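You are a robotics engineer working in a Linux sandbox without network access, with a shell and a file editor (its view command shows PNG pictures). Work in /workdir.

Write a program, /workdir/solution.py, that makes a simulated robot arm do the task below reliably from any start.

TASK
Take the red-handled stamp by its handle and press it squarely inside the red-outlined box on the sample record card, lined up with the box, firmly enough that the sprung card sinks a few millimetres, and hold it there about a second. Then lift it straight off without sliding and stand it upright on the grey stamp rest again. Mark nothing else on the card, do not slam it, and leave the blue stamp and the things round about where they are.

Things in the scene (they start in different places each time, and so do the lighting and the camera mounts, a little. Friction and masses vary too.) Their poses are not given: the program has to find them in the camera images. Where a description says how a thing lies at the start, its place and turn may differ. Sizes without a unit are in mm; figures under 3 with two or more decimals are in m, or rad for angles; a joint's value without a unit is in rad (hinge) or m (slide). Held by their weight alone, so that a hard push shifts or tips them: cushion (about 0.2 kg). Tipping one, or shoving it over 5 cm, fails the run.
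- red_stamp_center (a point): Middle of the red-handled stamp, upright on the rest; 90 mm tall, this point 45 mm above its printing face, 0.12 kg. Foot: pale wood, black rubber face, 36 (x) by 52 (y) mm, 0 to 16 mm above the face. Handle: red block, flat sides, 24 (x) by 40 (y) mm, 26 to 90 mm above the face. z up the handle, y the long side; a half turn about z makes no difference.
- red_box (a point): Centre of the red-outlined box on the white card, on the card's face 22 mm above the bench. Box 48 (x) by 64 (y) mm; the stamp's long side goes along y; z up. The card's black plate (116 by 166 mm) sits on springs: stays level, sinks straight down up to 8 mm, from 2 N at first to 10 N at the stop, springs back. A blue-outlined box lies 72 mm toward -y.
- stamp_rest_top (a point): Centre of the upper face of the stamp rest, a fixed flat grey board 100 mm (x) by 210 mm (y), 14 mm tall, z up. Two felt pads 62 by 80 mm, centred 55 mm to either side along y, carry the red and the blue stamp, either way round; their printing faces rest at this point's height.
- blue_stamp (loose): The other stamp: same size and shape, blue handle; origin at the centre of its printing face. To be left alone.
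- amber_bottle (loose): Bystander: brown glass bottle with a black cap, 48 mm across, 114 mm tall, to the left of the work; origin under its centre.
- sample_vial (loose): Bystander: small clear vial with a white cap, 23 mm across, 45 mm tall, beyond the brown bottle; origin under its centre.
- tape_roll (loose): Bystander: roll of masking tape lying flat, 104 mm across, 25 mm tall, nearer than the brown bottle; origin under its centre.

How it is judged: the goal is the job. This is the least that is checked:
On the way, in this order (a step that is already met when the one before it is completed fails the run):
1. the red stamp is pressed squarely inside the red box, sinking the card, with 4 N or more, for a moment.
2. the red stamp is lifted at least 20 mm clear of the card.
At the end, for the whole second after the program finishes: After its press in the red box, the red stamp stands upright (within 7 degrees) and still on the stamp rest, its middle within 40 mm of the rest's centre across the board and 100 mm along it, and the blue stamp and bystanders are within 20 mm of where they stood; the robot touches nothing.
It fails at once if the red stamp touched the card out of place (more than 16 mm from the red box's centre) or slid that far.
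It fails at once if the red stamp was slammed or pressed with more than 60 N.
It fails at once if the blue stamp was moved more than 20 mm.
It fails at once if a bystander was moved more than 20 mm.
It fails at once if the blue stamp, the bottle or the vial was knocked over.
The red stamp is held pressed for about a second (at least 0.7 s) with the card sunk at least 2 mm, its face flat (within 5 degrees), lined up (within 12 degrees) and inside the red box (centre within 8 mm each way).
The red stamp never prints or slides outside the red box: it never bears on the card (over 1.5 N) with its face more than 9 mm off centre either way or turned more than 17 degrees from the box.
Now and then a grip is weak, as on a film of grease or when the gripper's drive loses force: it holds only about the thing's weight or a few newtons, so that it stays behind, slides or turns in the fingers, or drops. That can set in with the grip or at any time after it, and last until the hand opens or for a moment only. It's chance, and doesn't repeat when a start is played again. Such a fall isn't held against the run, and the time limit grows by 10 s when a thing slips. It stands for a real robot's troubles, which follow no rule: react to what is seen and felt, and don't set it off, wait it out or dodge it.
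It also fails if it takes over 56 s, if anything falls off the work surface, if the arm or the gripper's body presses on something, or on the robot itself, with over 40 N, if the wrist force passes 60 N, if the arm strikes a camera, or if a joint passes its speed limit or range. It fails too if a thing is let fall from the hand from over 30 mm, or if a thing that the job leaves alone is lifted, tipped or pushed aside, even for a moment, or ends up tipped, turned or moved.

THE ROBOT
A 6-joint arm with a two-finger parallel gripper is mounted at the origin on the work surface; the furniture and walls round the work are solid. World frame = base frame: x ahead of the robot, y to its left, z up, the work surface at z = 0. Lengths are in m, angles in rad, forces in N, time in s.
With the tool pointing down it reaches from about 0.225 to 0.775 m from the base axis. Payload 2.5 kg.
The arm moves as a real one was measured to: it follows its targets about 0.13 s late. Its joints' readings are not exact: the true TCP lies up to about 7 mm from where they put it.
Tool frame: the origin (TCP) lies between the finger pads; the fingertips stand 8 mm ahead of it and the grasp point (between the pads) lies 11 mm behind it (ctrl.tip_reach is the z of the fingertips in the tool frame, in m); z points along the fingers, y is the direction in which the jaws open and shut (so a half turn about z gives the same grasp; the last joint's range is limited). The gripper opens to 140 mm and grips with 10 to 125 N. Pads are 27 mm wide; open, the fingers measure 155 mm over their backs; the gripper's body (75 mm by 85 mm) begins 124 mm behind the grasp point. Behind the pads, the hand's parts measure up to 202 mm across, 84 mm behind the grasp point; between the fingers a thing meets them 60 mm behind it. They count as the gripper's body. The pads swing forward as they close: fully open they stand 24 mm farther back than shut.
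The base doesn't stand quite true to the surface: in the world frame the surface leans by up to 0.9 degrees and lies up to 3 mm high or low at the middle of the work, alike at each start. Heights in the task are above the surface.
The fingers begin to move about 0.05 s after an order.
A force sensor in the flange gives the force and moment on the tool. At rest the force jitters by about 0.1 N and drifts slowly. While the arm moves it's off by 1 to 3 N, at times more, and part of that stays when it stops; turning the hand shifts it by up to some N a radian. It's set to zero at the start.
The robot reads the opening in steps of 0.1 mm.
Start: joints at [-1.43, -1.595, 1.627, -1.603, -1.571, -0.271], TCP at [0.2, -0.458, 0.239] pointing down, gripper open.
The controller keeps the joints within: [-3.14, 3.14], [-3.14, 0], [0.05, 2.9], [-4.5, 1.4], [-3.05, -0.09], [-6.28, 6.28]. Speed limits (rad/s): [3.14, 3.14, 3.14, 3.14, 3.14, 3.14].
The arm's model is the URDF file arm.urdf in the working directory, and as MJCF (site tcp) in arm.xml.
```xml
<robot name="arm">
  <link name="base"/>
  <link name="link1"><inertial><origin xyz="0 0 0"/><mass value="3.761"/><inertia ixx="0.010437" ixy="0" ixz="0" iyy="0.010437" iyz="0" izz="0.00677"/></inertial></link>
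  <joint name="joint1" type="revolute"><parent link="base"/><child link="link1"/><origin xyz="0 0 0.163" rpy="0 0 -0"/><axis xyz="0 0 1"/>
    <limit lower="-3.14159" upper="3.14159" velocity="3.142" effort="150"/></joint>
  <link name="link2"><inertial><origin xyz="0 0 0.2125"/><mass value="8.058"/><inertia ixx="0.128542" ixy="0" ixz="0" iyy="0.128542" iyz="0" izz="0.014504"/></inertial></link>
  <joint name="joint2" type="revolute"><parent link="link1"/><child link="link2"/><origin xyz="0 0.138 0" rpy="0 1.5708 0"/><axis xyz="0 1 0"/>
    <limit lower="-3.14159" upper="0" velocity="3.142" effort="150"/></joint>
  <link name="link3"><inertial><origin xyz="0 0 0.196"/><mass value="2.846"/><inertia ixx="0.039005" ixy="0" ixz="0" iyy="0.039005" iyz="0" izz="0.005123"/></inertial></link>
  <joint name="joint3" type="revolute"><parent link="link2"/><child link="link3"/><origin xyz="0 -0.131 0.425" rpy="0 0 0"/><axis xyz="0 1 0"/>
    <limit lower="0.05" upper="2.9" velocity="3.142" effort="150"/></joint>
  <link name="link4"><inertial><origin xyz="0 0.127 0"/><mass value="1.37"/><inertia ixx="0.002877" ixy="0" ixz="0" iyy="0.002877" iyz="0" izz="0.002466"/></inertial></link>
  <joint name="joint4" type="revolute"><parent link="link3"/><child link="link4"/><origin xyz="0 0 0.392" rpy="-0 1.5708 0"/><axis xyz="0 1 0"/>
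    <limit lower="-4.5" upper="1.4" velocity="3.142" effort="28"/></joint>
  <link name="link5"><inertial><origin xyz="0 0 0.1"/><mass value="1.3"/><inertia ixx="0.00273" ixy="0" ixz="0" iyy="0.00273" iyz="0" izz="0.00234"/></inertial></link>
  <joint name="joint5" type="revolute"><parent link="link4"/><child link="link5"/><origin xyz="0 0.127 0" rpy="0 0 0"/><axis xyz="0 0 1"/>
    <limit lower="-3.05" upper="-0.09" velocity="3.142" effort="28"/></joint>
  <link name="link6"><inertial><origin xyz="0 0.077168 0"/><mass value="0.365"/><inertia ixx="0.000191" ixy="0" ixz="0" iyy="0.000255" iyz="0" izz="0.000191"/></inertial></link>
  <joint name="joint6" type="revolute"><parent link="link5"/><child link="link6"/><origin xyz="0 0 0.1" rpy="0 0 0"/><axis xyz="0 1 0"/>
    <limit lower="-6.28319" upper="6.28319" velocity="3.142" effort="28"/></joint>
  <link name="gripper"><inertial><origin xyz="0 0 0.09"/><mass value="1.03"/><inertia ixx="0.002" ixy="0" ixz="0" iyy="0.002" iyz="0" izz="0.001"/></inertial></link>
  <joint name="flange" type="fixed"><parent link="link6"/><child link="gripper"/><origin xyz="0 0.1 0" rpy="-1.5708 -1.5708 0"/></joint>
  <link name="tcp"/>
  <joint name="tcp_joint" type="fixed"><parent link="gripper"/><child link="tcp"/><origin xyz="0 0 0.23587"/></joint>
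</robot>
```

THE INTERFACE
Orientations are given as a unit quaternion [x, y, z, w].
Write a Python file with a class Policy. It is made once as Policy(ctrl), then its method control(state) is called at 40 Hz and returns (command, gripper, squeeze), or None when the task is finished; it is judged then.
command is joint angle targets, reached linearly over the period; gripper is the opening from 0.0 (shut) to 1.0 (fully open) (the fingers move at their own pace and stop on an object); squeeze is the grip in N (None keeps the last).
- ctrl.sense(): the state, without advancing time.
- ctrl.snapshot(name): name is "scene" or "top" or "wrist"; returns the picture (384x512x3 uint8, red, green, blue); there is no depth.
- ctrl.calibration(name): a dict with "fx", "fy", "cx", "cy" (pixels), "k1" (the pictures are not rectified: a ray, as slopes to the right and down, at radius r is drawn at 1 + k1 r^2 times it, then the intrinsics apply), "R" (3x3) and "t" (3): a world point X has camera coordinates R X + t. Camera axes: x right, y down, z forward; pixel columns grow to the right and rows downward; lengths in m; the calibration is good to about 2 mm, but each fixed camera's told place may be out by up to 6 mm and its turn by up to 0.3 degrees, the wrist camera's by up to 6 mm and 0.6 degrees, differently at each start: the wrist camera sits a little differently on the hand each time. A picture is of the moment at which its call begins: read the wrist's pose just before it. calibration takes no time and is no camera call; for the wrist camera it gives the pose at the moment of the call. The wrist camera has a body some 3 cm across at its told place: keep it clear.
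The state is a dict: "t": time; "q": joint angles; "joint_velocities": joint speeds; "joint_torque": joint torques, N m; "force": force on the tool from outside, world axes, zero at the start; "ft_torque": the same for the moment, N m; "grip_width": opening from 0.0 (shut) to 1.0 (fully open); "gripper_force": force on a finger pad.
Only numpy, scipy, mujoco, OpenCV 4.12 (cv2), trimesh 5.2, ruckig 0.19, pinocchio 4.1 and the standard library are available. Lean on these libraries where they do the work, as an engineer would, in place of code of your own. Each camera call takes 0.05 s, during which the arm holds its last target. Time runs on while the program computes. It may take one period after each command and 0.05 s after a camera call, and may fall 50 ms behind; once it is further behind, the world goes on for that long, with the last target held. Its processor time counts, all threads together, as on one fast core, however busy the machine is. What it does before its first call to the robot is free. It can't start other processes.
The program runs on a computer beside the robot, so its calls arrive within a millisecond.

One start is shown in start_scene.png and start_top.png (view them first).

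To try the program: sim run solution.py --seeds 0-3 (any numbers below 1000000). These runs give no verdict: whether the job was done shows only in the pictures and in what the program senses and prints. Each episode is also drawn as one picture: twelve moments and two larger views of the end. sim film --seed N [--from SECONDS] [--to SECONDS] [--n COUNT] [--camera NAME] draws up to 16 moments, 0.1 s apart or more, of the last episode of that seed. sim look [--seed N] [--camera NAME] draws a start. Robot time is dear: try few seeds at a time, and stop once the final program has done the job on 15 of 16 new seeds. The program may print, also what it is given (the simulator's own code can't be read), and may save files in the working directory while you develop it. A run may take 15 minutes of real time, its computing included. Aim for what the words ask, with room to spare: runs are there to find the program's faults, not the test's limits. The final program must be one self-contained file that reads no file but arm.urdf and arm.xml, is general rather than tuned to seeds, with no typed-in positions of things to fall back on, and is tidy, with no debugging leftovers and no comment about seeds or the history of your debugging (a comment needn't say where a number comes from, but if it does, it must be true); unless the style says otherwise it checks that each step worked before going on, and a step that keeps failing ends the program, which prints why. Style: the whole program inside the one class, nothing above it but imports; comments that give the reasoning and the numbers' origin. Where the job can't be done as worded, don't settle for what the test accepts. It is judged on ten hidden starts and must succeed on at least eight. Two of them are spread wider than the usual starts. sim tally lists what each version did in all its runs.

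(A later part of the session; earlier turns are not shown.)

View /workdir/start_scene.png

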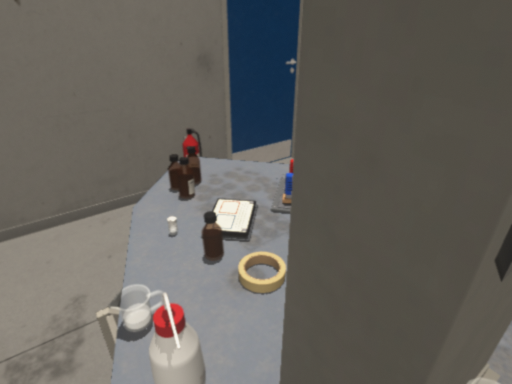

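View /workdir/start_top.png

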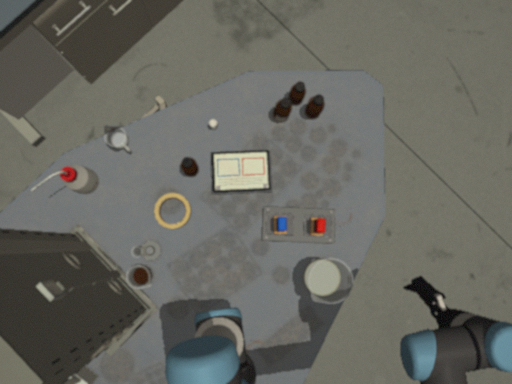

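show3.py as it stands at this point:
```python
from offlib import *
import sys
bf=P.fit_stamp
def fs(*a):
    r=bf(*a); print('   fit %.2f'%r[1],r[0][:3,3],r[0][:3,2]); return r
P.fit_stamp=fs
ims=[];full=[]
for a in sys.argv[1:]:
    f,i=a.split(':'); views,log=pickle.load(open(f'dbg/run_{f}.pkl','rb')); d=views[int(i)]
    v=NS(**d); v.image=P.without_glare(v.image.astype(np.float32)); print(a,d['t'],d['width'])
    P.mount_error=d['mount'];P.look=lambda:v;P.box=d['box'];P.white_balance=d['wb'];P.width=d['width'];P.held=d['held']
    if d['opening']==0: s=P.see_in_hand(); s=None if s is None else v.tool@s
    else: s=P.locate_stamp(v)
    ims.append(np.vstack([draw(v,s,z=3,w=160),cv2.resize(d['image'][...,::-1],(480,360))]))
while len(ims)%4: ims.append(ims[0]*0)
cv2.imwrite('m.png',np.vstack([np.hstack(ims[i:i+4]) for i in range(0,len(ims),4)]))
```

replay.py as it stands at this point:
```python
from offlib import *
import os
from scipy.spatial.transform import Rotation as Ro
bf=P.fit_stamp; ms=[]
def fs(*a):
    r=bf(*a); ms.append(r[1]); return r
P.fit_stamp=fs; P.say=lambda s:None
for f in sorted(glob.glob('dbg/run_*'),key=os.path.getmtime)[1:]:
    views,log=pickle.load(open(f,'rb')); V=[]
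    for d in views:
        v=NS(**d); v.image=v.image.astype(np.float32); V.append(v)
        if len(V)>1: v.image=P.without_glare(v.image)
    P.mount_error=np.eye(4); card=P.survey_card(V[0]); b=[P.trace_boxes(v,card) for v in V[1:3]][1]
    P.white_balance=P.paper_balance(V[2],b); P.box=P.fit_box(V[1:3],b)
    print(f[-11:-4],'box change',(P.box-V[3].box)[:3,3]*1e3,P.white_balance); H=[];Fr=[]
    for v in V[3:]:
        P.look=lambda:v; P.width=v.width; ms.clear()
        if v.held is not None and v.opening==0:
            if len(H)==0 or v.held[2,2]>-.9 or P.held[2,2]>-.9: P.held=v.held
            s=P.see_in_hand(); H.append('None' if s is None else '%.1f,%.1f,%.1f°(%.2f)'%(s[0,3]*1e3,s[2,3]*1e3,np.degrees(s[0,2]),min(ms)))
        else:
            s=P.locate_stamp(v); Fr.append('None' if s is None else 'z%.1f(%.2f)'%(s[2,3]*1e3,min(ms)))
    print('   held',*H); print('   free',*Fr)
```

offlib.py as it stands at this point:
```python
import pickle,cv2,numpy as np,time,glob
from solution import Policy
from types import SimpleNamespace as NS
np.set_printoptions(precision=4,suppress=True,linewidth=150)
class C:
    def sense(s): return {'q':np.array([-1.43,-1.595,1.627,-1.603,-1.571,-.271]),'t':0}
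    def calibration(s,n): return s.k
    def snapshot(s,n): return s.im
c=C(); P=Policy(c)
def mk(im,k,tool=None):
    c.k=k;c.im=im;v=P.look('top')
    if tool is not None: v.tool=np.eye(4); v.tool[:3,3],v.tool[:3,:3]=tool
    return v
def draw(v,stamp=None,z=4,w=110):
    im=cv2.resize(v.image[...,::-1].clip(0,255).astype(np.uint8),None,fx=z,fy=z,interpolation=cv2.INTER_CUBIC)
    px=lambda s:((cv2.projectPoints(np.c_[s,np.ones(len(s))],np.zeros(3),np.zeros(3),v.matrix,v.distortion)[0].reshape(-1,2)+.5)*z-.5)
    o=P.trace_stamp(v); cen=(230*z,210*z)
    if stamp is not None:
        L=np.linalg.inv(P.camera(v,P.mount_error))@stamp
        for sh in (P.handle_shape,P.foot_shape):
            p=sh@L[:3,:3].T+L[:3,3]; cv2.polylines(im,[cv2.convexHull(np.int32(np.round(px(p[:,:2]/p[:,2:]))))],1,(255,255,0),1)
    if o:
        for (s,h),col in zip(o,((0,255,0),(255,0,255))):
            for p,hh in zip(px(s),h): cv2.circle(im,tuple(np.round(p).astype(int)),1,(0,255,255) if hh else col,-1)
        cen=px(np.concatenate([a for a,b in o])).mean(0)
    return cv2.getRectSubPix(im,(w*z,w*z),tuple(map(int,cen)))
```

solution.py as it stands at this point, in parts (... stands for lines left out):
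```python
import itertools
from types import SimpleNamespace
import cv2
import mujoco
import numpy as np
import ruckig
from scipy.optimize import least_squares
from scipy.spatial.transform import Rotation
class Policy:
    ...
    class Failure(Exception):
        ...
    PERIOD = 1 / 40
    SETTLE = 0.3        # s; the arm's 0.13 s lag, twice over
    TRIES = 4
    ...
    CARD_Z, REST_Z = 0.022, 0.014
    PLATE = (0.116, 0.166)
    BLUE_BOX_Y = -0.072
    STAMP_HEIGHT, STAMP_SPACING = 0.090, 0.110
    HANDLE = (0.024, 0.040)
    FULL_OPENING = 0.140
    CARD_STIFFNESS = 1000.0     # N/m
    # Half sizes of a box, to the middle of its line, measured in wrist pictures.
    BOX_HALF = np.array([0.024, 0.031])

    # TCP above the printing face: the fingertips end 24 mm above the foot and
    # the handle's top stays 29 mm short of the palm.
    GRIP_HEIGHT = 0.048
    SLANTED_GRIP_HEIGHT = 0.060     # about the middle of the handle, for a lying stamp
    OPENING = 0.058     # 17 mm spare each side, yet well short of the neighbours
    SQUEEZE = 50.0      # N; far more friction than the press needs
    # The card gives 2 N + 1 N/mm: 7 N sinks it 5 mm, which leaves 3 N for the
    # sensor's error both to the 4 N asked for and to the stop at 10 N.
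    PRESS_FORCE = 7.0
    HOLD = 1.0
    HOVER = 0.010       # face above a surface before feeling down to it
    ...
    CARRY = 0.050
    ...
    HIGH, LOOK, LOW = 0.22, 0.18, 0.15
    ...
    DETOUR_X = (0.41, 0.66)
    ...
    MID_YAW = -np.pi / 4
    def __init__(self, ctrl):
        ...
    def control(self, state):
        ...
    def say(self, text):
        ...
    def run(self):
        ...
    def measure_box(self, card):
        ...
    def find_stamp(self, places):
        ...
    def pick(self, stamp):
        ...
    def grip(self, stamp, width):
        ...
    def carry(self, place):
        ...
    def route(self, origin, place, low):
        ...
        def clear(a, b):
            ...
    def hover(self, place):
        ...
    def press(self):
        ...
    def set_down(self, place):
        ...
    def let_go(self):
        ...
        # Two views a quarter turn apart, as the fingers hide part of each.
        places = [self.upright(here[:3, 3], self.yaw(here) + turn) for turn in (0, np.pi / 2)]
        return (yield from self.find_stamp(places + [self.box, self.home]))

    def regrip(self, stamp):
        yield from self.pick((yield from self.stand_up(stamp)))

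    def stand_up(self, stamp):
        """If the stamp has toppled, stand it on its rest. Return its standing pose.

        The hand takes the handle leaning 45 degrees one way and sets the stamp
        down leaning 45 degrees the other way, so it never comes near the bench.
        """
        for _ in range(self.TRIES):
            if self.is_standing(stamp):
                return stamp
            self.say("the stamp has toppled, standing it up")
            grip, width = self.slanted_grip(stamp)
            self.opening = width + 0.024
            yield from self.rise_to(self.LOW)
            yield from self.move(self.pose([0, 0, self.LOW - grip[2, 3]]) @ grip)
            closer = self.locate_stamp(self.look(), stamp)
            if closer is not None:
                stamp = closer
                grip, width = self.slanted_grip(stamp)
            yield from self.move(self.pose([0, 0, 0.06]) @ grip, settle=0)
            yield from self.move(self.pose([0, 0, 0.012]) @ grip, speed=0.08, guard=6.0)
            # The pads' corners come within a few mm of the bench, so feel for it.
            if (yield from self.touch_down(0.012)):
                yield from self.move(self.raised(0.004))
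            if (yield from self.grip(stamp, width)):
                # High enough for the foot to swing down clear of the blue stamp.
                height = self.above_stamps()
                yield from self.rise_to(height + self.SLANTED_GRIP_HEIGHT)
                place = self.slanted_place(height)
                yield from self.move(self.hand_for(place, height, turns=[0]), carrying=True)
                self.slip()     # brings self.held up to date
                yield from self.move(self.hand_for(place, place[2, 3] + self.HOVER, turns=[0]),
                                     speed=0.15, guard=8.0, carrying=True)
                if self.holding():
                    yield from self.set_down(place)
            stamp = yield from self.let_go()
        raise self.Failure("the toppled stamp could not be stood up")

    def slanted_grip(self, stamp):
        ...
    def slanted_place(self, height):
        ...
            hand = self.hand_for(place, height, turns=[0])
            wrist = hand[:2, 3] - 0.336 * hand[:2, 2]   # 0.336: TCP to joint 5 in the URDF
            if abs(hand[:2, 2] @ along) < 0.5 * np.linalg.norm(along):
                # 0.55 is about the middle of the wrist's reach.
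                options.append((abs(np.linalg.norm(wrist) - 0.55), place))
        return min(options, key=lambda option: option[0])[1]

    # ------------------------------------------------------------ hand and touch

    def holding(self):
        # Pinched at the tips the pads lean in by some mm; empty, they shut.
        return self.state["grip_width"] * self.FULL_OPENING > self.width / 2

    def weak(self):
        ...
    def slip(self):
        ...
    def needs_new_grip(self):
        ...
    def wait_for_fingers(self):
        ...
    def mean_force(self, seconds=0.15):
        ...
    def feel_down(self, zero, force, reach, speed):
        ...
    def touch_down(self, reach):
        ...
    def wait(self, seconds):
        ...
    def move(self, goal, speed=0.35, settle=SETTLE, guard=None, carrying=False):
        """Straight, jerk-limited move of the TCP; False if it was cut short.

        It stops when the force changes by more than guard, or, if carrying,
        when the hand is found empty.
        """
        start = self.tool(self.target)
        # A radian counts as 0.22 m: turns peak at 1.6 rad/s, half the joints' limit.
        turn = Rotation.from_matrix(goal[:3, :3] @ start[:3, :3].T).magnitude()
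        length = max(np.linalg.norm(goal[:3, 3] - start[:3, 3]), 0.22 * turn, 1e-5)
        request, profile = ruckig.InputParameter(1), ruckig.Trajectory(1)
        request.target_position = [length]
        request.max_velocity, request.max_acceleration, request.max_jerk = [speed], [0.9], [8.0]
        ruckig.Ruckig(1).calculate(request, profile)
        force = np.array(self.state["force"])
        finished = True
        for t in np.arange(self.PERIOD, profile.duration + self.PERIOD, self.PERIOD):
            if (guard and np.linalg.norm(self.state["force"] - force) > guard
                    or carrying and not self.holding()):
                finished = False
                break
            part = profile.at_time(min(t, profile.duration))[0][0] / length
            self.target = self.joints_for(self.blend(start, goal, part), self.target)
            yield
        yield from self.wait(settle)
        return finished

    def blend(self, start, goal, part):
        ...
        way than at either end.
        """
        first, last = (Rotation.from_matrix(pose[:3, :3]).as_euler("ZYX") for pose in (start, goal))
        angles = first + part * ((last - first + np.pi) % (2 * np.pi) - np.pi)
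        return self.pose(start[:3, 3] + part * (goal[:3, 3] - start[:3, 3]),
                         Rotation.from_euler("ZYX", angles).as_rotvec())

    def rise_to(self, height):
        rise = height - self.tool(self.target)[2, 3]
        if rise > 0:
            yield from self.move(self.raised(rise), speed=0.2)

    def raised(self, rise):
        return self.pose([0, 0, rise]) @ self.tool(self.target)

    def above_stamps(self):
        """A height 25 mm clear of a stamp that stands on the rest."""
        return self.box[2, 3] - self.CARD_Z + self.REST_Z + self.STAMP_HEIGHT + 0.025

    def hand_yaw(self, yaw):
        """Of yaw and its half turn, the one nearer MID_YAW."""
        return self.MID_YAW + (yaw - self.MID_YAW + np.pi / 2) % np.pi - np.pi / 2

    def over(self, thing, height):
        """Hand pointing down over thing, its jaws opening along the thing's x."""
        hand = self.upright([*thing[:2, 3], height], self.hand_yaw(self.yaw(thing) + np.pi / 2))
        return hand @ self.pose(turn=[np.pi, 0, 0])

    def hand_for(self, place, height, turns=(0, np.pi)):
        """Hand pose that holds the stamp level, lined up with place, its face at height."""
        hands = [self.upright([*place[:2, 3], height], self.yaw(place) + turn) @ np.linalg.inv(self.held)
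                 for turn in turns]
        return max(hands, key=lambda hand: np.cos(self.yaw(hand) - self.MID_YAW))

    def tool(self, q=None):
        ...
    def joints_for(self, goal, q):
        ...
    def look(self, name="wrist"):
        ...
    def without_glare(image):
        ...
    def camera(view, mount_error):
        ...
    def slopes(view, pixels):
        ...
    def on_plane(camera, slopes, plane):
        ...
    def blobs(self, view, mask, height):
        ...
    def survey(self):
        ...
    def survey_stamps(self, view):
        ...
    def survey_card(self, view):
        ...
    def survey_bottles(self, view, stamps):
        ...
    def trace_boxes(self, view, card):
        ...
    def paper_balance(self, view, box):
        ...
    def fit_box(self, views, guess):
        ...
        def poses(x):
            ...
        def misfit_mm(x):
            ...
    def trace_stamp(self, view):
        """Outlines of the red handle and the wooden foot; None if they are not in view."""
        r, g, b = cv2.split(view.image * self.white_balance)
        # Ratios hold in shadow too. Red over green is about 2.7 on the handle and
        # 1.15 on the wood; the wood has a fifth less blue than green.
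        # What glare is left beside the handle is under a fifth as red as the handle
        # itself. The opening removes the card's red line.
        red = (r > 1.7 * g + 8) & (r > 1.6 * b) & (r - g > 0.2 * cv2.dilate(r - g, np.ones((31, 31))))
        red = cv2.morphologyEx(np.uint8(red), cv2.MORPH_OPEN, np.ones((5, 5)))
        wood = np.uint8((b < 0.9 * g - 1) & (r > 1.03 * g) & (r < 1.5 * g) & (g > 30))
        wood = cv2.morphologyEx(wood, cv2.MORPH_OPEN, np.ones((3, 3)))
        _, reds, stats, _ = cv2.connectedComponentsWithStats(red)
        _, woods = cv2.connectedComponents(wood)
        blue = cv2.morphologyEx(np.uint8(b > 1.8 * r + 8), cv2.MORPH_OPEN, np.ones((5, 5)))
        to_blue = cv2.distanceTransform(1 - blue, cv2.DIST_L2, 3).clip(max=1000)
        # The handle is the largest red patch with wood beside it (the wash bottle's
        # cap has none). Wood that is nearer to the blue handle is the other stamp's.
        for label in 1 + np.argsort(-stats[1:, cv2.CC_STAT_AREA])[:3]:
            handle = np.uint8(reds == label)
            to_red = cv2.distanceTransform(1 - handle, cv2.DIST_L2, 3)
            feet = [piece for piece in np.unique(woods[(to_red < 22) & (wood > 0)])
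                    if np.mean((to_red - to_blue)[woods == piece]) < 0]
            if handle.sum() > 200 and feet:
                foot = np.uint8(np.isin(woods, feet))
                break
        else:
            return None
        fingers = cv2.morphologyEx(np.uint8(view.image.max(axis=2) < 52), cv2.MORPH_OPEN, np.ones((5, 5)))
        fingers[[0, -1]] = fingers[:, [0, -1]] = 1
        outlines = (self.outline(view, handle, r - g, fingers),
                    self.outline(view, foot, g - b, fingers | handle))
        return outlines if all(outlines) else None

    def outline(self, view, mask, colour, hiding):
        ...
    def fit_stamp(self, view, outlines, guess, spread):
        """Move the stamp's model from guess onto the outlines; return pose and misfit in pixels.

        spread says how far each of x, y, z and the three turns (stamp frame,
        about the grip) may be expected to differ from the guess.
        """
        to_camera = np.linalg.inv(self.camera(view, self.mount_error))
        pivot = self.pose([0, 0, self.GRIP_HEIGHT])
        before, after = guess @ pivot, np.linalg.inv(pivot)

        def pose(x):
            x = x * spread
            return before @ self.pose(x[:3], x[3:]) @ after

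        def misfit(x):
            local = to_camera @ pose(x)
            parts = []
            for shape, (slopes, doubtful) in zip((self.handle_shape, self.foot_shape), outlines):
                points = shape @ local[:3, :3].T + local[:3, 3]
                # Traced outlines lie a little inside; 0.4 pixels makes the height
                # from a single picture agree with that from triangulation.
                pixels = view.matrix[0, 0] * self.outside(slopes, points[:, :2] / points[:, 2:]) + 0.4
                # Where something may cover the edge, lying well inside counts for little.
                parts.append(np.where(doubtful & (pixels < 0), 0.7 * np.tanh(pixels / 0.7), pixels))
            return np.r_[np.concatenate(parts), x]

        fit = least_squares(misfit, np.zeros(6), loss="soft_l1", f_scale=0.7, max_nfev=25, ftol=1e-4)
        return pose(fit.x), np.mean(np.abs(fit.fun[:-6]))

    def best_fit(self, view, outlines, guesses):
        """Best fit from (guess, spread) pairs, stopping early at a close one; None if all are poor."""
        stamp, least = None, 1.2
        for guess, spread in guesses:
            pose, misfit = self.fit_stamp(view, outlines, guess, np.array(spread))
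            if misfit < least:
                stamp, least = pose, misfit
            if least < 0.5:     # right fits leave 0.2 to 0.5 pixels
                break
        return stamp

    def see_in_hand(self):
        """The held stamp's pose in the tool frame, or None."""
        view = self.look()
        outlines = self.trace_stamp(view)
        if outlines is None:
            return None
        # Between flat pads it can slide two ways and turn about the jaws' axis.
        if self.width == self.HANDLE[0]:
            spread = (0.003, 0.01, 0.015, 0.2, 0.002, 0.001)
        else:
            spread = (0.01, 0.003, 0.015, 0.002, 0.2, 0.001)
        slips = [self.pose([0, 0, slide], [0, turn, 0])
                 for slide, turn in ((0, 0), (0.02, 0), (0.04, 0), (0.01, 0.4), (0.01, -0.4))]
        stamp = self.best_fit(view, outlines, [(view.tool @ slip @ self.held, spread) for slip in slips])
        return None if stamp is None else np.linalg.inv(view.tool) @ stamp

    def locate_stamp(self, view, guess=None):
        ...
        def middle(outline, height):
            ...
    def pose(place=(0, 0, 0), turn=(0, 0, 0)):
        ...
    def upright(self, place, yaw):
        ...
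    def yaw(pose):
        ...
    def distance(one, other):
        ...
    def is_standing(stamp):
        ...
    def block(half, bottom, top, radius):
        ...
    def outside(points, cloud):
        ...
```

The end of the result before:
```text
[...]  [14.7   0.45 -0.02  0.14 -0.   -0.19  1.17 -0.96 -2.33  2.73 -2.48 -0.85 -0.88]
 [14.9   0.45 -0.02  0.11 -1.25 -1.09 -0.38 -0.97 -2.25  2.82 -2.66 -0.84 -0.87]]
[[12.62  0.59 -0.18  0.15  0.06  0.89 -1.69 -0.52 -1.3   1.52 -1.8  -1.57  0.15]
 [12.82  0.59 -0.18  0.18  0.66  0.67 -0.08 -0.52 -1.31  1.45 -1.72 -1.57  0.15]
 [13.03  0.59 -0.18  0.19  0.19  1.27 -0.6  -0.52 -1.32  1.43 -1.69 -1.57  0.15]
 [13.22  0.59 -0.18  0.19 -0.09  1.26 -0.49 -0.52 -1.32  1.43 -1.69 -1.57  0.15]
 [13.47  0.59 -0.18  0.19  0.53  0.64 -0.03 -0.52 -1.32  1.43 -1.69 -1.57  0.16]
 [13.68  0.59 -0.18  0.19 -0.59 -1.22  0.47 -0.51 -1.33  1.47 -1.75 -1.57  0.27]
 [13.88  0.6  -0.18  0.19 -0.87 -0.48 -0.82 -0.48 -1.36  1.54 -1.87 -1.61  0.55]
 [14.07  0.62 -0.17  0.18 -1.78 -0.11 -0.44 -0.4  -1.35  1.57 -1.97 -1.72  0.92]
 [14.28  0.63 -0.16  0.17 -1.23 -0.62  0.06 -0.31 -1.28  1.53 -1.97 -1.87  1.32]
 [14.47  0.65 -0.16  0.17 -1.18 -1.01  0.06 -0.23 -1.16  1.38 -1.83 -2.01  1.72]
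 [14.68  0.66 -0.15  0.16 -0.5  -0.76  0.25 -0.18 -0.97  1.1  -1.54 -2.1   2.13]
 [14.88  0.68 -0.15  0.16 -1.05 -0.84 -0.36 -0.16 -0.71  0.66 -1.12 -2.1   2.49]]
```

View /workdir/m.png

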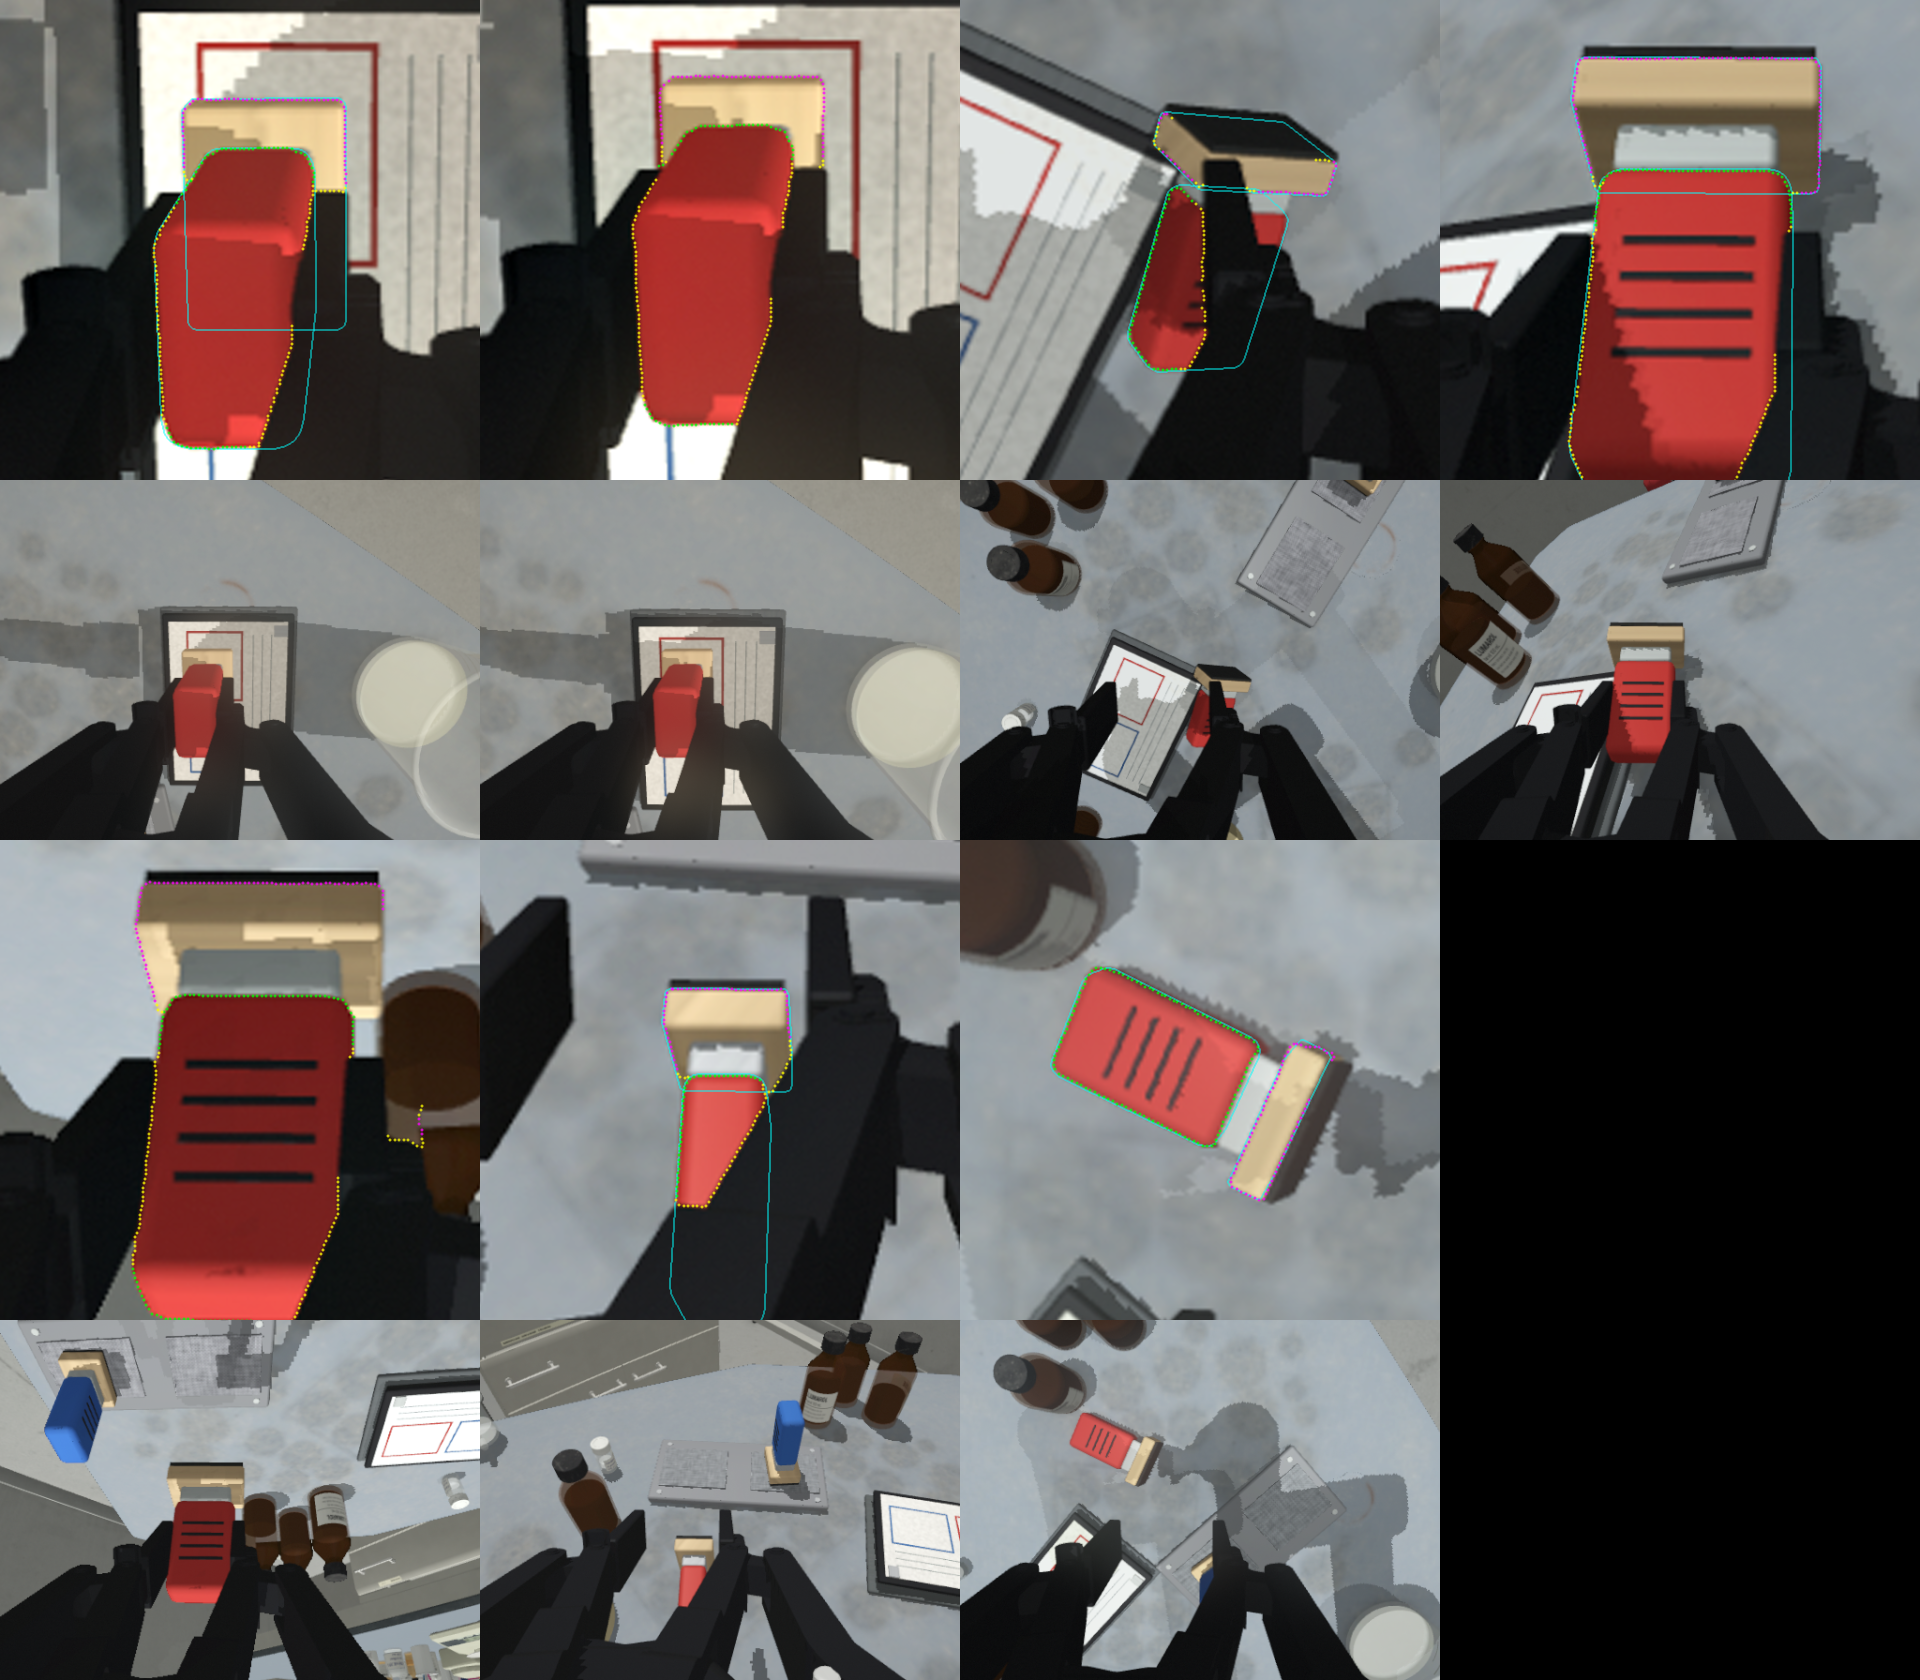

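```bash
cd /workdir; python3 - <<'E'
s=open('solution.py').read()
def rep(a,b,n=1):
    global s
    assert s.count(a)==n,(a,s.count(a)); s=s.replace(a,b)
def between(a,b,new):
    global s
    i=s.index(a); j=s.index(b,i); s=s[:i]+new+s[j:]
between("    def stand_up(self","    # ------------------------------------------------------------ hand",'''    # ---------------------------------------------------------- a toppled stamp

    def stand_up(self, stamp):
        """If the stamp has toppled, stand it on its rest. Return its standing pose.

        The hand takes the handle leaning 45 degrees one way and sets the stamp
        down leaning 45 degrees the other way, so it never lies near the bench.
        Where it cannot lean, it first moves the lying stamp to the rest.
        """
        for _ in range(self.TRIES):
            if self.is_standing(stamp):
                return stamp
            lean = next((lean for lean in (self.LEAN, 0.0) if self.fits(self.lying_grip(stamp, lean))), None)
            if lean is None:
                raise self.Failure("the toppled stamp cannot be reached without hitting something")
            self.say(f"the stamp has toppled, {'standing it up' if lean else 'moving it to the rest'}")
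            if (yield from self.pick_lying(stamp, lean)):
                place = self.standing_place() if lean else self.lying_place()
                hand = place @ np.linalg.inv(self.held)
                # The TCP at 0.19 lets the foot swing down clear of stamps and bottles.
                yield from self.rise_to(0.19)
                yield from self.move(self.at_height(hand, 0.19), carrying=True)
                self.slip()     # brings self.held up to date
                hand = place @ np.linalg.inv(self.held)
                yield from self.move(self.at_height(hand, hand[2, 3] + self.HOVER),
                                     speed=0.2, settle=0.15, guard=8.0, carrying=True)
                if self.holding():
                    yield from self.set_down(place)
            stamp = yield from self.let_go()
        raise self.Failure("the toppled stamp could not be stood up")

    def pick_lying(self, stamp, lean):
        width = self.HANDLE[self.level_axis(stamp)]
        self.opening = width + 0.024
        yield from self.rise_to(self.LOW, settle=0)
        # The hand stands 40 mm back so that the fingers do not hide the stamp.
        yield from self.move(self.at_height(self.lying_grip(stamp, lean) @ self.pose([0, 0, -0.04]), self.LOW))
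        closer = self.locate_stamp(self.look(), stamp)
        stamp = stamp if closer is None else closer
        grip = self.lying_grip(stamp, lean)
        yield from self.move(self.at_height(grip, self.above_stamps()), settle=0)
        if not (yield from self.move(self.at_height(grip, grip[2, 3] + (0.008 if lean else 0)),
                                     speed=0.12, guard=6.0)):
            return False
        # Leaning, the pads' corners come within a few mm of the bench, so feel for it.
        if lean and (yield from self.touch_down(0.008)):
            yield from self.move(self.raised(0.004))
        return (yield from self.grip(stamp, width))

    @staticmethod
    def level_axis(stamp):
        """Which of a lying stamp's x and y is level, so that the jaws can close along it."""
        return np.argmin(np.abs(stamp[2, :2]))

    def lying_grip(self, stamp, lean):
        """Hand pose on a lying stamp's handle, leaning away from the foot, camera uppermost."""
        jaws, axis = stamp[:3, self.level_axis(stamp)], stamp[:3, 2]
        jaws = jaws * np.sign(np.cross(axis, jaws)[2])
        up = np.cross(axis, jaws)
        fingers = -np.sin(lean) * axis - np.cos(lean) * up
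        # At the handle's middle, and 5 mm above its axis for the fingertips' sake.
        grip = self.pose(stamp[:3, 3] + 0.058 * axis + 0.005 * up)
        grip[:3, :3] = np.c_[np.cross(jaws, fingers), jaws, fingers]
        if grip[:3, 0] @ axis > 0:
            grip[:3, :2] *= -1
        return grip

    def quarter_turns(self):
        """Home, turned about the vertical in each of four ways."""
        return [self.upright(self.home[:3, 3], self.yaw(self.home) + k * np.pi / 2) for k in range(4)]

    def standing_place(self):
        """Where the leaning hand can stand the stamp."""
        return self.easiest([(place, place @ np.linalg.inv(self.held)) for place in self.quarter_turns()])

    def lying_place(self):
        """Where to lay the stamp on the rest so that the leaning hand can take it."""
        stamp = self.tool() @ self.held
        heading = np.arctan2(stamp[1, 2], stamp[0, 2])
        options = []
        for home in self.quarter_turns():
            place = self.upright([0, 0, 0], self.yaw(home) - heading) @ stamp
            points = np.vstack([self.handle_shape, self.foot_shape]) @ place[:3, :3].T
            place[:3, 3] = home[:3, 3] - [*(self.STAMP_HEIGHT / 2 * place[:2, 2]), points[:, 2].min()]
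            # Only across the rest: along it, one end would overhang or near the blue stamp.
            along = self.blue - home[:2, 3]
            if abs(place[:2, 2] @ along) < 0.7 * np.linalg.norm(along):
                options.append((place, self.lying_grip(place, self.LEAN)))
        return self.easiest(options)

    def easiest(self, options):
        """Of (place, hand) pairs, the place whose hand fits with the elbow nearest a right angle."""
        options = [(abs(self.elbow(hand) - np.pi / 2), place) for place, hand in options if self.fits(hand)]
        if not options:
            raise self.Failure("there is no room to lean the hand at the rest")
        return min(options, key=lambda option: option[0])[1]

    def elbow(self, hand):
        """The elbow's angle with the hand at this pose; NaN if it is out of reach."""
        q, start = self.target, self.tool(self.target)
        try:
            for part in np.linspace(0.2, 1, 5):
                q = self.joints_for(self.blend(start, hand, part), q)
        except self.Failure:
            return np.nan
        return q[2]

    def fits(self, hand):
        """Whether the hand can come down to this pose, clear of the blue stamp and the bottles."""
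        things = np.vstack([self.blue, self.bottles])
        columns = np.vstack([np.c_[things, np.full(len(things), z)] for z in (0.02, 0.05, 0.08, 0.11)])
        x, y, z = ((columns - hand[:3, 3]) @ hand[:3, :3]).T
        # The hand as a wedge that widens from the pads (27 mm by the opening) to its
        # body and links, sized from the task text, plus 12 mm for the blue handle.
        hit = ((z < 0.02) & (np.abs(x) < 0.03 + 0.2 * np.clip(-z, 0, 0.135))
               & (np.abs(y) < 0.052 + 0.37 * np.clip(-z, 0, 0.095)))
        # The elbow keeps away from straight, and from folding the wrist onto the upper arm.
        return not hit.any() and all(0.4 < self.elbow(pose) < 2.65 for pose in (hand, self.at_height(hand, 0.19)))

''')
rep("    SLANTED_GRIP_HEIGHT = 0.060     # about the middle of the handle, for a lying stamp\n","    LEAN = np.pi / 4    # of the hand, when it stands a toppled stamp up\n")
rep("    TRIES = 4\n","    JOINT_SPEED = 2.2   # rad/s; 70 % of the limit\n    TRIES = 4\n")
rep('''            self.target = self.joints_for(self.blend(start, goal, part), self.target)
            yield
''','''            joints = self.joints_for(self.blend(start, goal, part), self.target)
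            periods = 1 + int(np.abs(joints - self.target).max() / (self.JOINT_SPEED * self.PERIOD))
            for self.target in np.linspace(self.target, joints, periods + 1)[1:]:
                yield
''')
between("    def rise_to(","    def raised",'''    def rise_to(self, height):
        rise = height - self.tool(self.target)[2, 3]
        if rise > 0:
            yield from self.move(self.raised(rise), speed=0.25, settle=0.1)

    def at_height(self, pose, height):
        return self.pose([0, 0, height - pose[2, 3]]) @ pose

''')
rep("self.rise_to(self.LOW, settle=0)","self.rise_to(self.LOW)")
rep("def hand_for(self, place, height, turns=(0, np.pi)):","def hand_for(self, place, height):"); rep("for turn in turns]","for turn in (0, np.pi)]")
between("        # Ratios hold in shadow","        fingers = cv2.morph",'''        # Ratios hold in shadow too. Red over green is about 2.7 on the handle and
        # 1.15 on the wood; the wood has a fifth less blue than green, the handle
        # (unlike brown glass) about as much. What glare is left beside either has
        # under a fifth of its colour. The opening removes the card's red line.
        redness, yellowness = r - g, g - b
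        red = (r > 1.7 * g + 8) & (yellowness < 0.25 * redness)
        wood = (b < 0.9 * g - 1) & (r > 1.03 * g) & (r < 1.5 * g) & (g > 45)
        red, wood = (cv2.morphologyEx(np.uint8(mask & (colour > 0.2 * cv2.dilate(colour, np.ones((31, 31))))),
                                      cv2.MORPH_OPEN, np.ones((size, size)))
                     for mask, colour, size in ((red, redness, 5), (wood, yellowness, 3)))
        _, reds, stats, _ = cv2.connectedComponentsWithStats(red)
        _, woods = cv2.connectedComponents(wood)
        blue = cv2.morphologyEx(np.uint8(b > 1.8 * r + 8), cv2.MORPH_OPEN, np.ones((5, 5)))
        to_blue = cv2.distanceTransform(1 - blue, cv2.DIST_L2, 3).clip(max=1000)
        # The handle is the largest red patch with wood beside it (the wash bottle's
        # cap has none). Wood that is nearer to the blue handle is the other stamp's.
        for label in 1 + np.argsort(-stats[1:, cv2.CC_STAT_AREA])[:3]:
            handle = np.uint8(reds == label)
            to_red = cv2.distanceTransform(1 - handle, cv2.DIST_L2, 3)
            pieces = [woods == piece for piece in np.unique(woods[(to_red < 22) & (wood > 0)])]
            pieces = [piece for piece in pieces if to_red[piece].mean() < to_blue[piece].mean()]
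            if handle.sum() > 200 and pieces:
                foot = np.uint8(max(pieces, key=lambda piece: yellowness[piece].sum()))
                break
        else:
            return None
''')
rep("handle, r - g, fingers)","handle, redness, fingers)"); rep("foot, g - b, fingers","foot, yellowness, fingers")
rep('''        return pose(fit.x), np.mean(np.abs(fit.fun[:-6]))''','''        # Once near, a harsher loss lets go of stray points altogether.
        fit = least_squares(misfit, fit.x, loss="cauchy", f_scale=1.0, max_nfev=8, ftol=1e-3)
        return pose(fit.x), np.mean(np.abs(fit.fun[:-6]).clip(max=4))''')
rep("stamp, least = None, 1.2","stamp, least = None, 1.0")
rep('''        stamp = self.best_fit(view, outlines, [(view.tool @ slip @ self.held, spread) for slip in slips])
''','''        guesses = [(view.tool @ slip @ self.held, spread) for slip in slips]
        stamp = self.best_fit(view, outlines, guesses)
        if stamp is None:   # the wood is the more easily confused; the handle alone will do
            stamp = self.best_fit(view, outlines[:1], guesses)
''')
open('solution.py','w').write(s)
E
python3 show3.py 2084143:-5 2084143:-1 2088881:-7 2088881:-5 2088881:-1 2087249:-1 2087349:-1; time python3 replay.py | cut -c1-330
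cat > off5.py <<'E'
from offlib import *
P.bottles=np.zeros((0,2)); P.target=np.array([-.5,-1.5,1.8,-1.87,-1.57,0])
for y in (-.36,-.15,.05):
  row=[]
  for x in np.arange(.38,.70,.03):
    P.home=P.upright([x,y,.014],np.pi/2); P.blue=np.array([x,y+.11])
    lie=P.upright([.5,-.1,.018],1.)@P.pose(turn=[0,np.pi/2,0]); r=''
    for lean,f in ((P.LEAN,P.standing_place),(0,P.lying_place)):
        g=P.lying_grip(lie,lean); P.target=np.array([-.5,-1.5,1.8,-1.87,-1.57,0]); s=P.tool(P.target)
        for p in np.linspace(.2,1,5): P.target=P.joints_for(P.blend(s,g,p),P.target)
        P.state={'q':P.target,'t':0}; P.held=np.linalg.inv(g)@lie
        try: pl=f(); r+='%.1f '%P.elbow(pl@np.linalg.inv(P.held) if lean else P.lying_grip(pl,P.LEAN))
        except P.Failure: r+='--- '
    row.append('%.2f:'%x+r)
  print(y,*row)
E
python3 off5.py
```

```text
2084143:-5 12.3 0.024
   fit 0.28 [ 0.46  -0.281  0.075] [0.0009 0.0008 1.    ]
2084143:-1 13.6833 0.024
   fit 0.31 [ 0.4602 -0.2811  0.0351] [-0.0008  0.0004  1.    ]
2088881:-7 13.075 0.024
   fit 1.60 [ 0.563  -0.1459  0.1474] [0. 0. 1.]
   fit 1.62 [ 0.5493 -0.1204  0.0987] [0. 0. 1.]
   fit 1.62 [ 0.5493 -0.1204  0.0988] [0. 0. 1.]
   fit 0.36 [ 0.543  -0.1372  0.0338] [-0.2051  0.9721 -0.1134]
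2088881:-5 19.1 0.04
   fit 0.23 [ 0.5419 -0.1334  0.0326] [-0.2081  0.9726 -0.1033]
2088881:-1 22.9083 0.04
   fit 0.25 [ 0.5243 -0.2779  0.1322] [ 0.0043 -0.0011  1.    ]
2087249:-1 14.375 0.024
   fit 2.41 [ 0.4255 -0.0317  0.1276] [-0.  0.  1.]
   fit 2.25 [ 0.4216 -0.0361  0.1326] [-0. -0.  1.]
   fit 2.14 [ 0.4781 -0.0215  0.0404] [-0. -0.  1.]
   fit 0.63 [ 0.5059 -0.0267  0.0427] [-0.9954 -0.0924 -0.0255]
   fit 0.30 [ 0.5102 -0.0169  0.0293] [-0.9908 -0.0969 -0.0941]
2087349:-1 13.225 0.024
   fit 2.53 [ 0.6594 -0.1801  0.1076] [ 0. -0.  1.]
   fit 2.26 [ 0.67   -0.1718  0.0406] [-0. -0.  1.]
   fit 2.26 [ 0.67   -0.1718  0.0406] [-0. -0.  1.]
   fit 0.40 [ 0.6336 -0.1702 -0.0088] [0.9073 0.416  0.061 ]
1973348 box change [0. 0. 0.] [0.9941 0.9844 1.0222]
   held 0.6,44.8,0.2°(0.30) 0.6,44.9,0.2°(0.30) 0.5,44.9,0.3°(0.28) 0.4,46.3,-0.1°(0.27) 0.4,46.2,-0.1°(0.26) 0.4,45.9,-0.0°(0.27) 0.4,46.0,-0.0°(0.27) 0.4,46.2,-0.1°(0.27) 0.5,44.7,0.4°(0.28) 0.5,44.8,0.3°(0.28)
   free z13.0(0.30) z12.3(0.37) z12.5(0.39)
1973394 box change [-0.0306 -0.0109 -0.0338] [0.9936 0.9764 1.0316]
   held 0.1,46.3,0.6°(0.29) 0.1,46.4,0.5°(0.29) 0.1,46.2,0.6°(0.28) 0.1,46.9,0.5°(0.28) 0.1,46.6,0.6°(0.33) -0.1,46.5,0.7°(0.28) -0.1,46.6,0.7°(0.27) 0.0,47.0,0.5°(0.28) 0.1,46.2,0.6°(0.27) 0.1,46.3,0.6°(0.28)
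   free z17.9(0.29) z17.8(0.36) z17.7(0.39)
1973598 box change [-0.0004 -0.0064  0.0078] [1.0135 0.9954 0.9914]
   held 0.6,44.6,0.6°(0.29) 0.6,44.5,0.7°(0.29) 0.6,44.5,0.7°(0.30) 0.5,45.0,0.7°(0.29) 0.5,44.9,0.7°(0.30) 0.4,44.9,0.7°(0.28) 0.4,44.9,0.7°(0.28) 0.5,45.1,0.6°(0.29) 0.6,44.5,0.7°(0.29) 0.5,44.6,0.7°(0.29)
   free z8.1(0.31) z8.9(0.28) z9.2(0.33)
1973837 box change [0. 0. 0.] [0.9952 0.9817 1.024 ]
   held 0.4,44.8,0.7°(0.28) 0.4,44.7,0.8°(0.27) 0.5,44.6,0.6°(0.27) 0.3,45.4,0.6°(0.31) 0.3,45.5,0.5°(0.31) 0.3,45.2,0.6°(0.29) 0.3,45.2,0.6°(0.29) 0.3,45.1,0.7°(0.31) 0.4,44.6,0.7°(0.28) 0.4,44.7,0.8°(0.28)
   free z9.5(0.28) z10.2(0.35) z10.0(0.41)
1985215 box change [0. 0. 0.] [0.9941 0.9844 1.0222]
   held 0.1,46.6,0.3°(0.30) 0.1,46.7,0.3°(0.29) 0.1,46.5,0.4°(0.30) -0.1,49.2,-0.2°(0.28) -0.1,49.2,-0.2°(0.28) -0.1,73.3,-0.2°(0.27) -0.1,73.0,-0.1°(0.29) -0.1,49.5,-0.2°(0.30) -0.2,49.6,-0.2°(0.30) -0.0,49.2,-0.2°(0.28) -0.3,50.6,-0.4°(0.26) -0.3,50.6,-0.4°(0.26) -0.3,50.5,-0.4°(0.26) -0.3,50.6,-0.4°(0.26) -0.3,50.4,-0.3°(0.26
   free z13.0(0.30) z12.7(0.36) z24.9(0.40) z23.0(0.44) z23.3(0.44) z23.2(0.44) z12.9(0.36)
1986176 box change [-0.0306 -0.0109 -0.0338] [0.9936 0.9764 1.0316]
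   held -0.3,47.8,0.5°(0.26) -0.3,47.8,0.6°(0.27) -0.2,47.7,0.6°(0.27) 26.9,59.1,-41.2°(0.29) 26.7,60.1,-40.8°(0.25) -0.2,47.7,0.6°(0.27) -0.2,47.6,0.6°(0.27) -0.2,47.5,0.6°(0.26) -0.3,48.7,0.4°(0.27) -0.2,48.4,0.5°(0.31) -0.4,48.5,0.6°(0.28) -0.4,48.4,0.6°(0.28) -0.2,48.7,0.4°(0.27) -0.2,47.4,0.6°(0.26) -0.2,47.4,0.6°(0.26)
   free z17.9(0.29) z18.0(0.34) z36.5(0.24) z36.3(0.20) z34.9(0.31) z16.2(0.40) z17.8(0.40) z17.9(0.38)
1992108 box change [-0.0004 -0.0064  0.0078] [1.0135 0.9954 0.9914]
   held 0.5,45.3,0.6°(0.29) 0.5,45.2,0.7°(0.29) 0.4,45.5,0.6°(0.29) 0.3,45.9,0.7°(0.28) 0.3,45.8,0.8°(0.28) 0.4,37.3,0.8°(0.32) 0.3,47.0,0.2°(0.31) 0.3,46.9,0.2°(0.31) 0.2,47.0,0.2°(0.30) 0.2,47.1,0.2°(0.30) 0.3,46.8,0.2°(0.31) 0.2,47.1,0.2°(0.30) 0.2,47.0,0.2°(0.30) 0.3,47.0,0.2°(0.31) 0.4,46.7,0.2°(0.30) 0.4,46.5,0.2°(0.29)
   free z8.1(0.31) z8.3(0.39) z17.0(0.32) z17.2(0.31) z8.8(0.33)
2040154 box change [0.008  0.0136 0.0209] [0.9993 0.977  1.0248]
   held 0.0,46.3,0.5°(0.26) 0.1,46.3,0.4°(0.27) 0.0,46.4,0.4°(0.27) 0.1,46.4,0.4°(0.28) 0.1,46.6,0.3°(0.27) 0.1,46.5,0.3°(0.27) 0.0,46.4,0.4°(0.25) 0.0,46.4,0.4°(0.25) -0.0,46.7,0.4°(0.27) -0.0,47.5,0.2°(0.24) -0.0,47.7,0.1°(0.25) 0.0,47.2,0.3°(0.25) 0.0,47.1,0.2°(0.25) 0.0,47.4,0.2°(0.25) -0.0,47.5,0.2°(0.24) -0.0,47.5,0.2°(0.2
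   free z13.7(0.35) z13.8(0.37) z13.5(0.34) z13.8(0.36) z13.6(0.34) z13.9(0.41) z13.7(0.34)
2048601 box change [-0.0139 -0.0101  0.036 ] [0.9529 0.9869 1.067 ]
   held -0.2,47.6,0.3°(0.24) -0.3,48.7,-0.0°(0.26) -0.4,49.1,0.0°(0.29) -0.4,49.4,-0.2°(0.29) -0.2,47.4,0.4°(0.24) -0.4,48.4,0.0°(0.26) -0.3,47.6,0.3°(0.26) -0.5,48.9,0.0°(0.29) -0.3,47.9,0.2°(0.24) -0.3,47.9,0.2°(0.33) -0.3,47.2,0.4°(0.30) -0.3,47.5,0.3°(0.30) -0.5,48.9,0.0°(0.29) -0.4,48.6,-0.0°(0.26) -0.3,47.9,0.2°(0.32) -0.4
   free z17.0(0.22) z16.8(0.28) z16.6(0.32) z16.5(0.29) z16.3(0.31) z16.5(0.28) z16.8(0.30) z16.5(0.29) z16.5(0.30) z16.6(0.29)
2052785 box change [ 0.0039  0.0001 -0.0359] [0.977  0.9881 1.0369]
   held -0.2,47.6,0.5°(0.30) -0.1,47.6,0.5°(0.30) -0.1,47.8,0.4°(0.30) -0.3,49.6,0.1°(0.27) -0.3,49.5,0.1°(0.27) -0.3,49.7,0.1°(0.27) -0.3,49.7,0.1°(0.27) -0.4,49.6,0.1°(0.28) -0.1,47.8,0.4°(0.29) -0.1,47.7,0.4°(0.29)
   free z11.0(0.34) z10.8(0.46) z10.8(0.46)
2052912 box change [0. 0. 0.] [0.9951 0.9915 1.0137]
   held -0.4,47.1,0.3°(0.27) -0.4,47.2,0.3°(0.27) -0.4,47.3,0.3°(0.27) -0.5,47.9,0.2°(0.27) -0.5,47.7,0.3°(0.28) -0.4,47.6,0.3°(0.27) -0.4,47.6,0.3°(0.27) -0.5,48.0,0.2°(0.27) -0.4,47.3,0.3°(0.27) -0.4,47.2,0.3°(0.27)
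   free z14.2(0.29) z13.6(0.37) z14.2(0.23)
2084143 box change [0. 0. 0.] [0.9529 0.9869 1.067 ]
   held -0.3,47.5,0.3°(0.27) -0.4,48.3,0.1°(0.36) -0.5,49.2,-0.0°(0.29) -0.5,49.2,0.0°(0.29) -0.4,48.2,0.3°(0.31) -0.4,48.1,0.3°(0.31) -0.4,48.2,0.3°(0.31) -0.4,48.1,0.3°(0.31)
   free z17.0(0.22) z16.8(0.29)
2087249 box change [0. 0. 0.] [0.9876 0.9929 1.0202]
   held -0.1,46.7,0.4°(0.29) -0.1,46.8,0.4°(0.30) -0.1,47.0,0.4°(0.29)
   free z9.4(0.32) z9.1(0.33) z25.6(0.40) z29.3(0.30)
2087349 box change [0. 0. 0.] [1.0003 0.9722 1.0291]
   held 0.4,46.5,0.4°(0.28) 0.4,46.6,0.3°(0.29) 0.3,46.4,0.5°(0.27)
   free z12.2(0.48) z13.5(0.40) z-8.8(0.40)
2088881 box change [0. 0. 0.] [1.01   0.9935 0.9967]
   held 0.2,46.0,0.8°(0.30) 0.2,46.0,0.8°(0.30) 0.2,46.0,0.8°(0.29) 36.2,43.2,-40.2°(0.23) 36.2,43.4,-40.4°(0.25) 36.2,43.4,-40.4°(0.25) 36.2,43.4,-40.4°(0.25) 36.2,43.4,-40.4°(0.25)
   free z14.7(0.41) z15.3(0.43) z33.8(0.36) None
-0.36 0.38:1.3 1.3  0.41:1.2 1.2  0.44:1.1 1.0  0.47:1.0 0.9  0.50:0.9 2.3  0.53:2.2 2.3  0.56:2.2 2.2  0.59:2.1 2.1  0.62:2.0 2.1  0.65:2.0 2.0  0.68:1.9 1.9 
-0.15 0.38:1.5 1.5  0.41:1.4 1.4  0.44:1.7 1.3  0.47:1.6 1.2  0.50:1.6 1.1  0.53:1.5 0.9  0.56:1.4 2.6  0.59:1.3 2.5  0.62:1.2 2.4  0.65:1.1 2.3  0.68:1.0 2.2 
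0.05 0.38:1.6 1.6  0.41:1.5 1.5  0.44:1.4 1.4  0.47:1.2 1.2  0.50:1.9 1.1  0.53:1.8 1.0  0.56:1.7 2.6  0.59:1.7 2.5  0.62:1.6 2.4  0.65:1.5 2.4  0.68:1.4 2.3 

real	0m15.167s
user	0m20.055s
sys	0m0.681s
```

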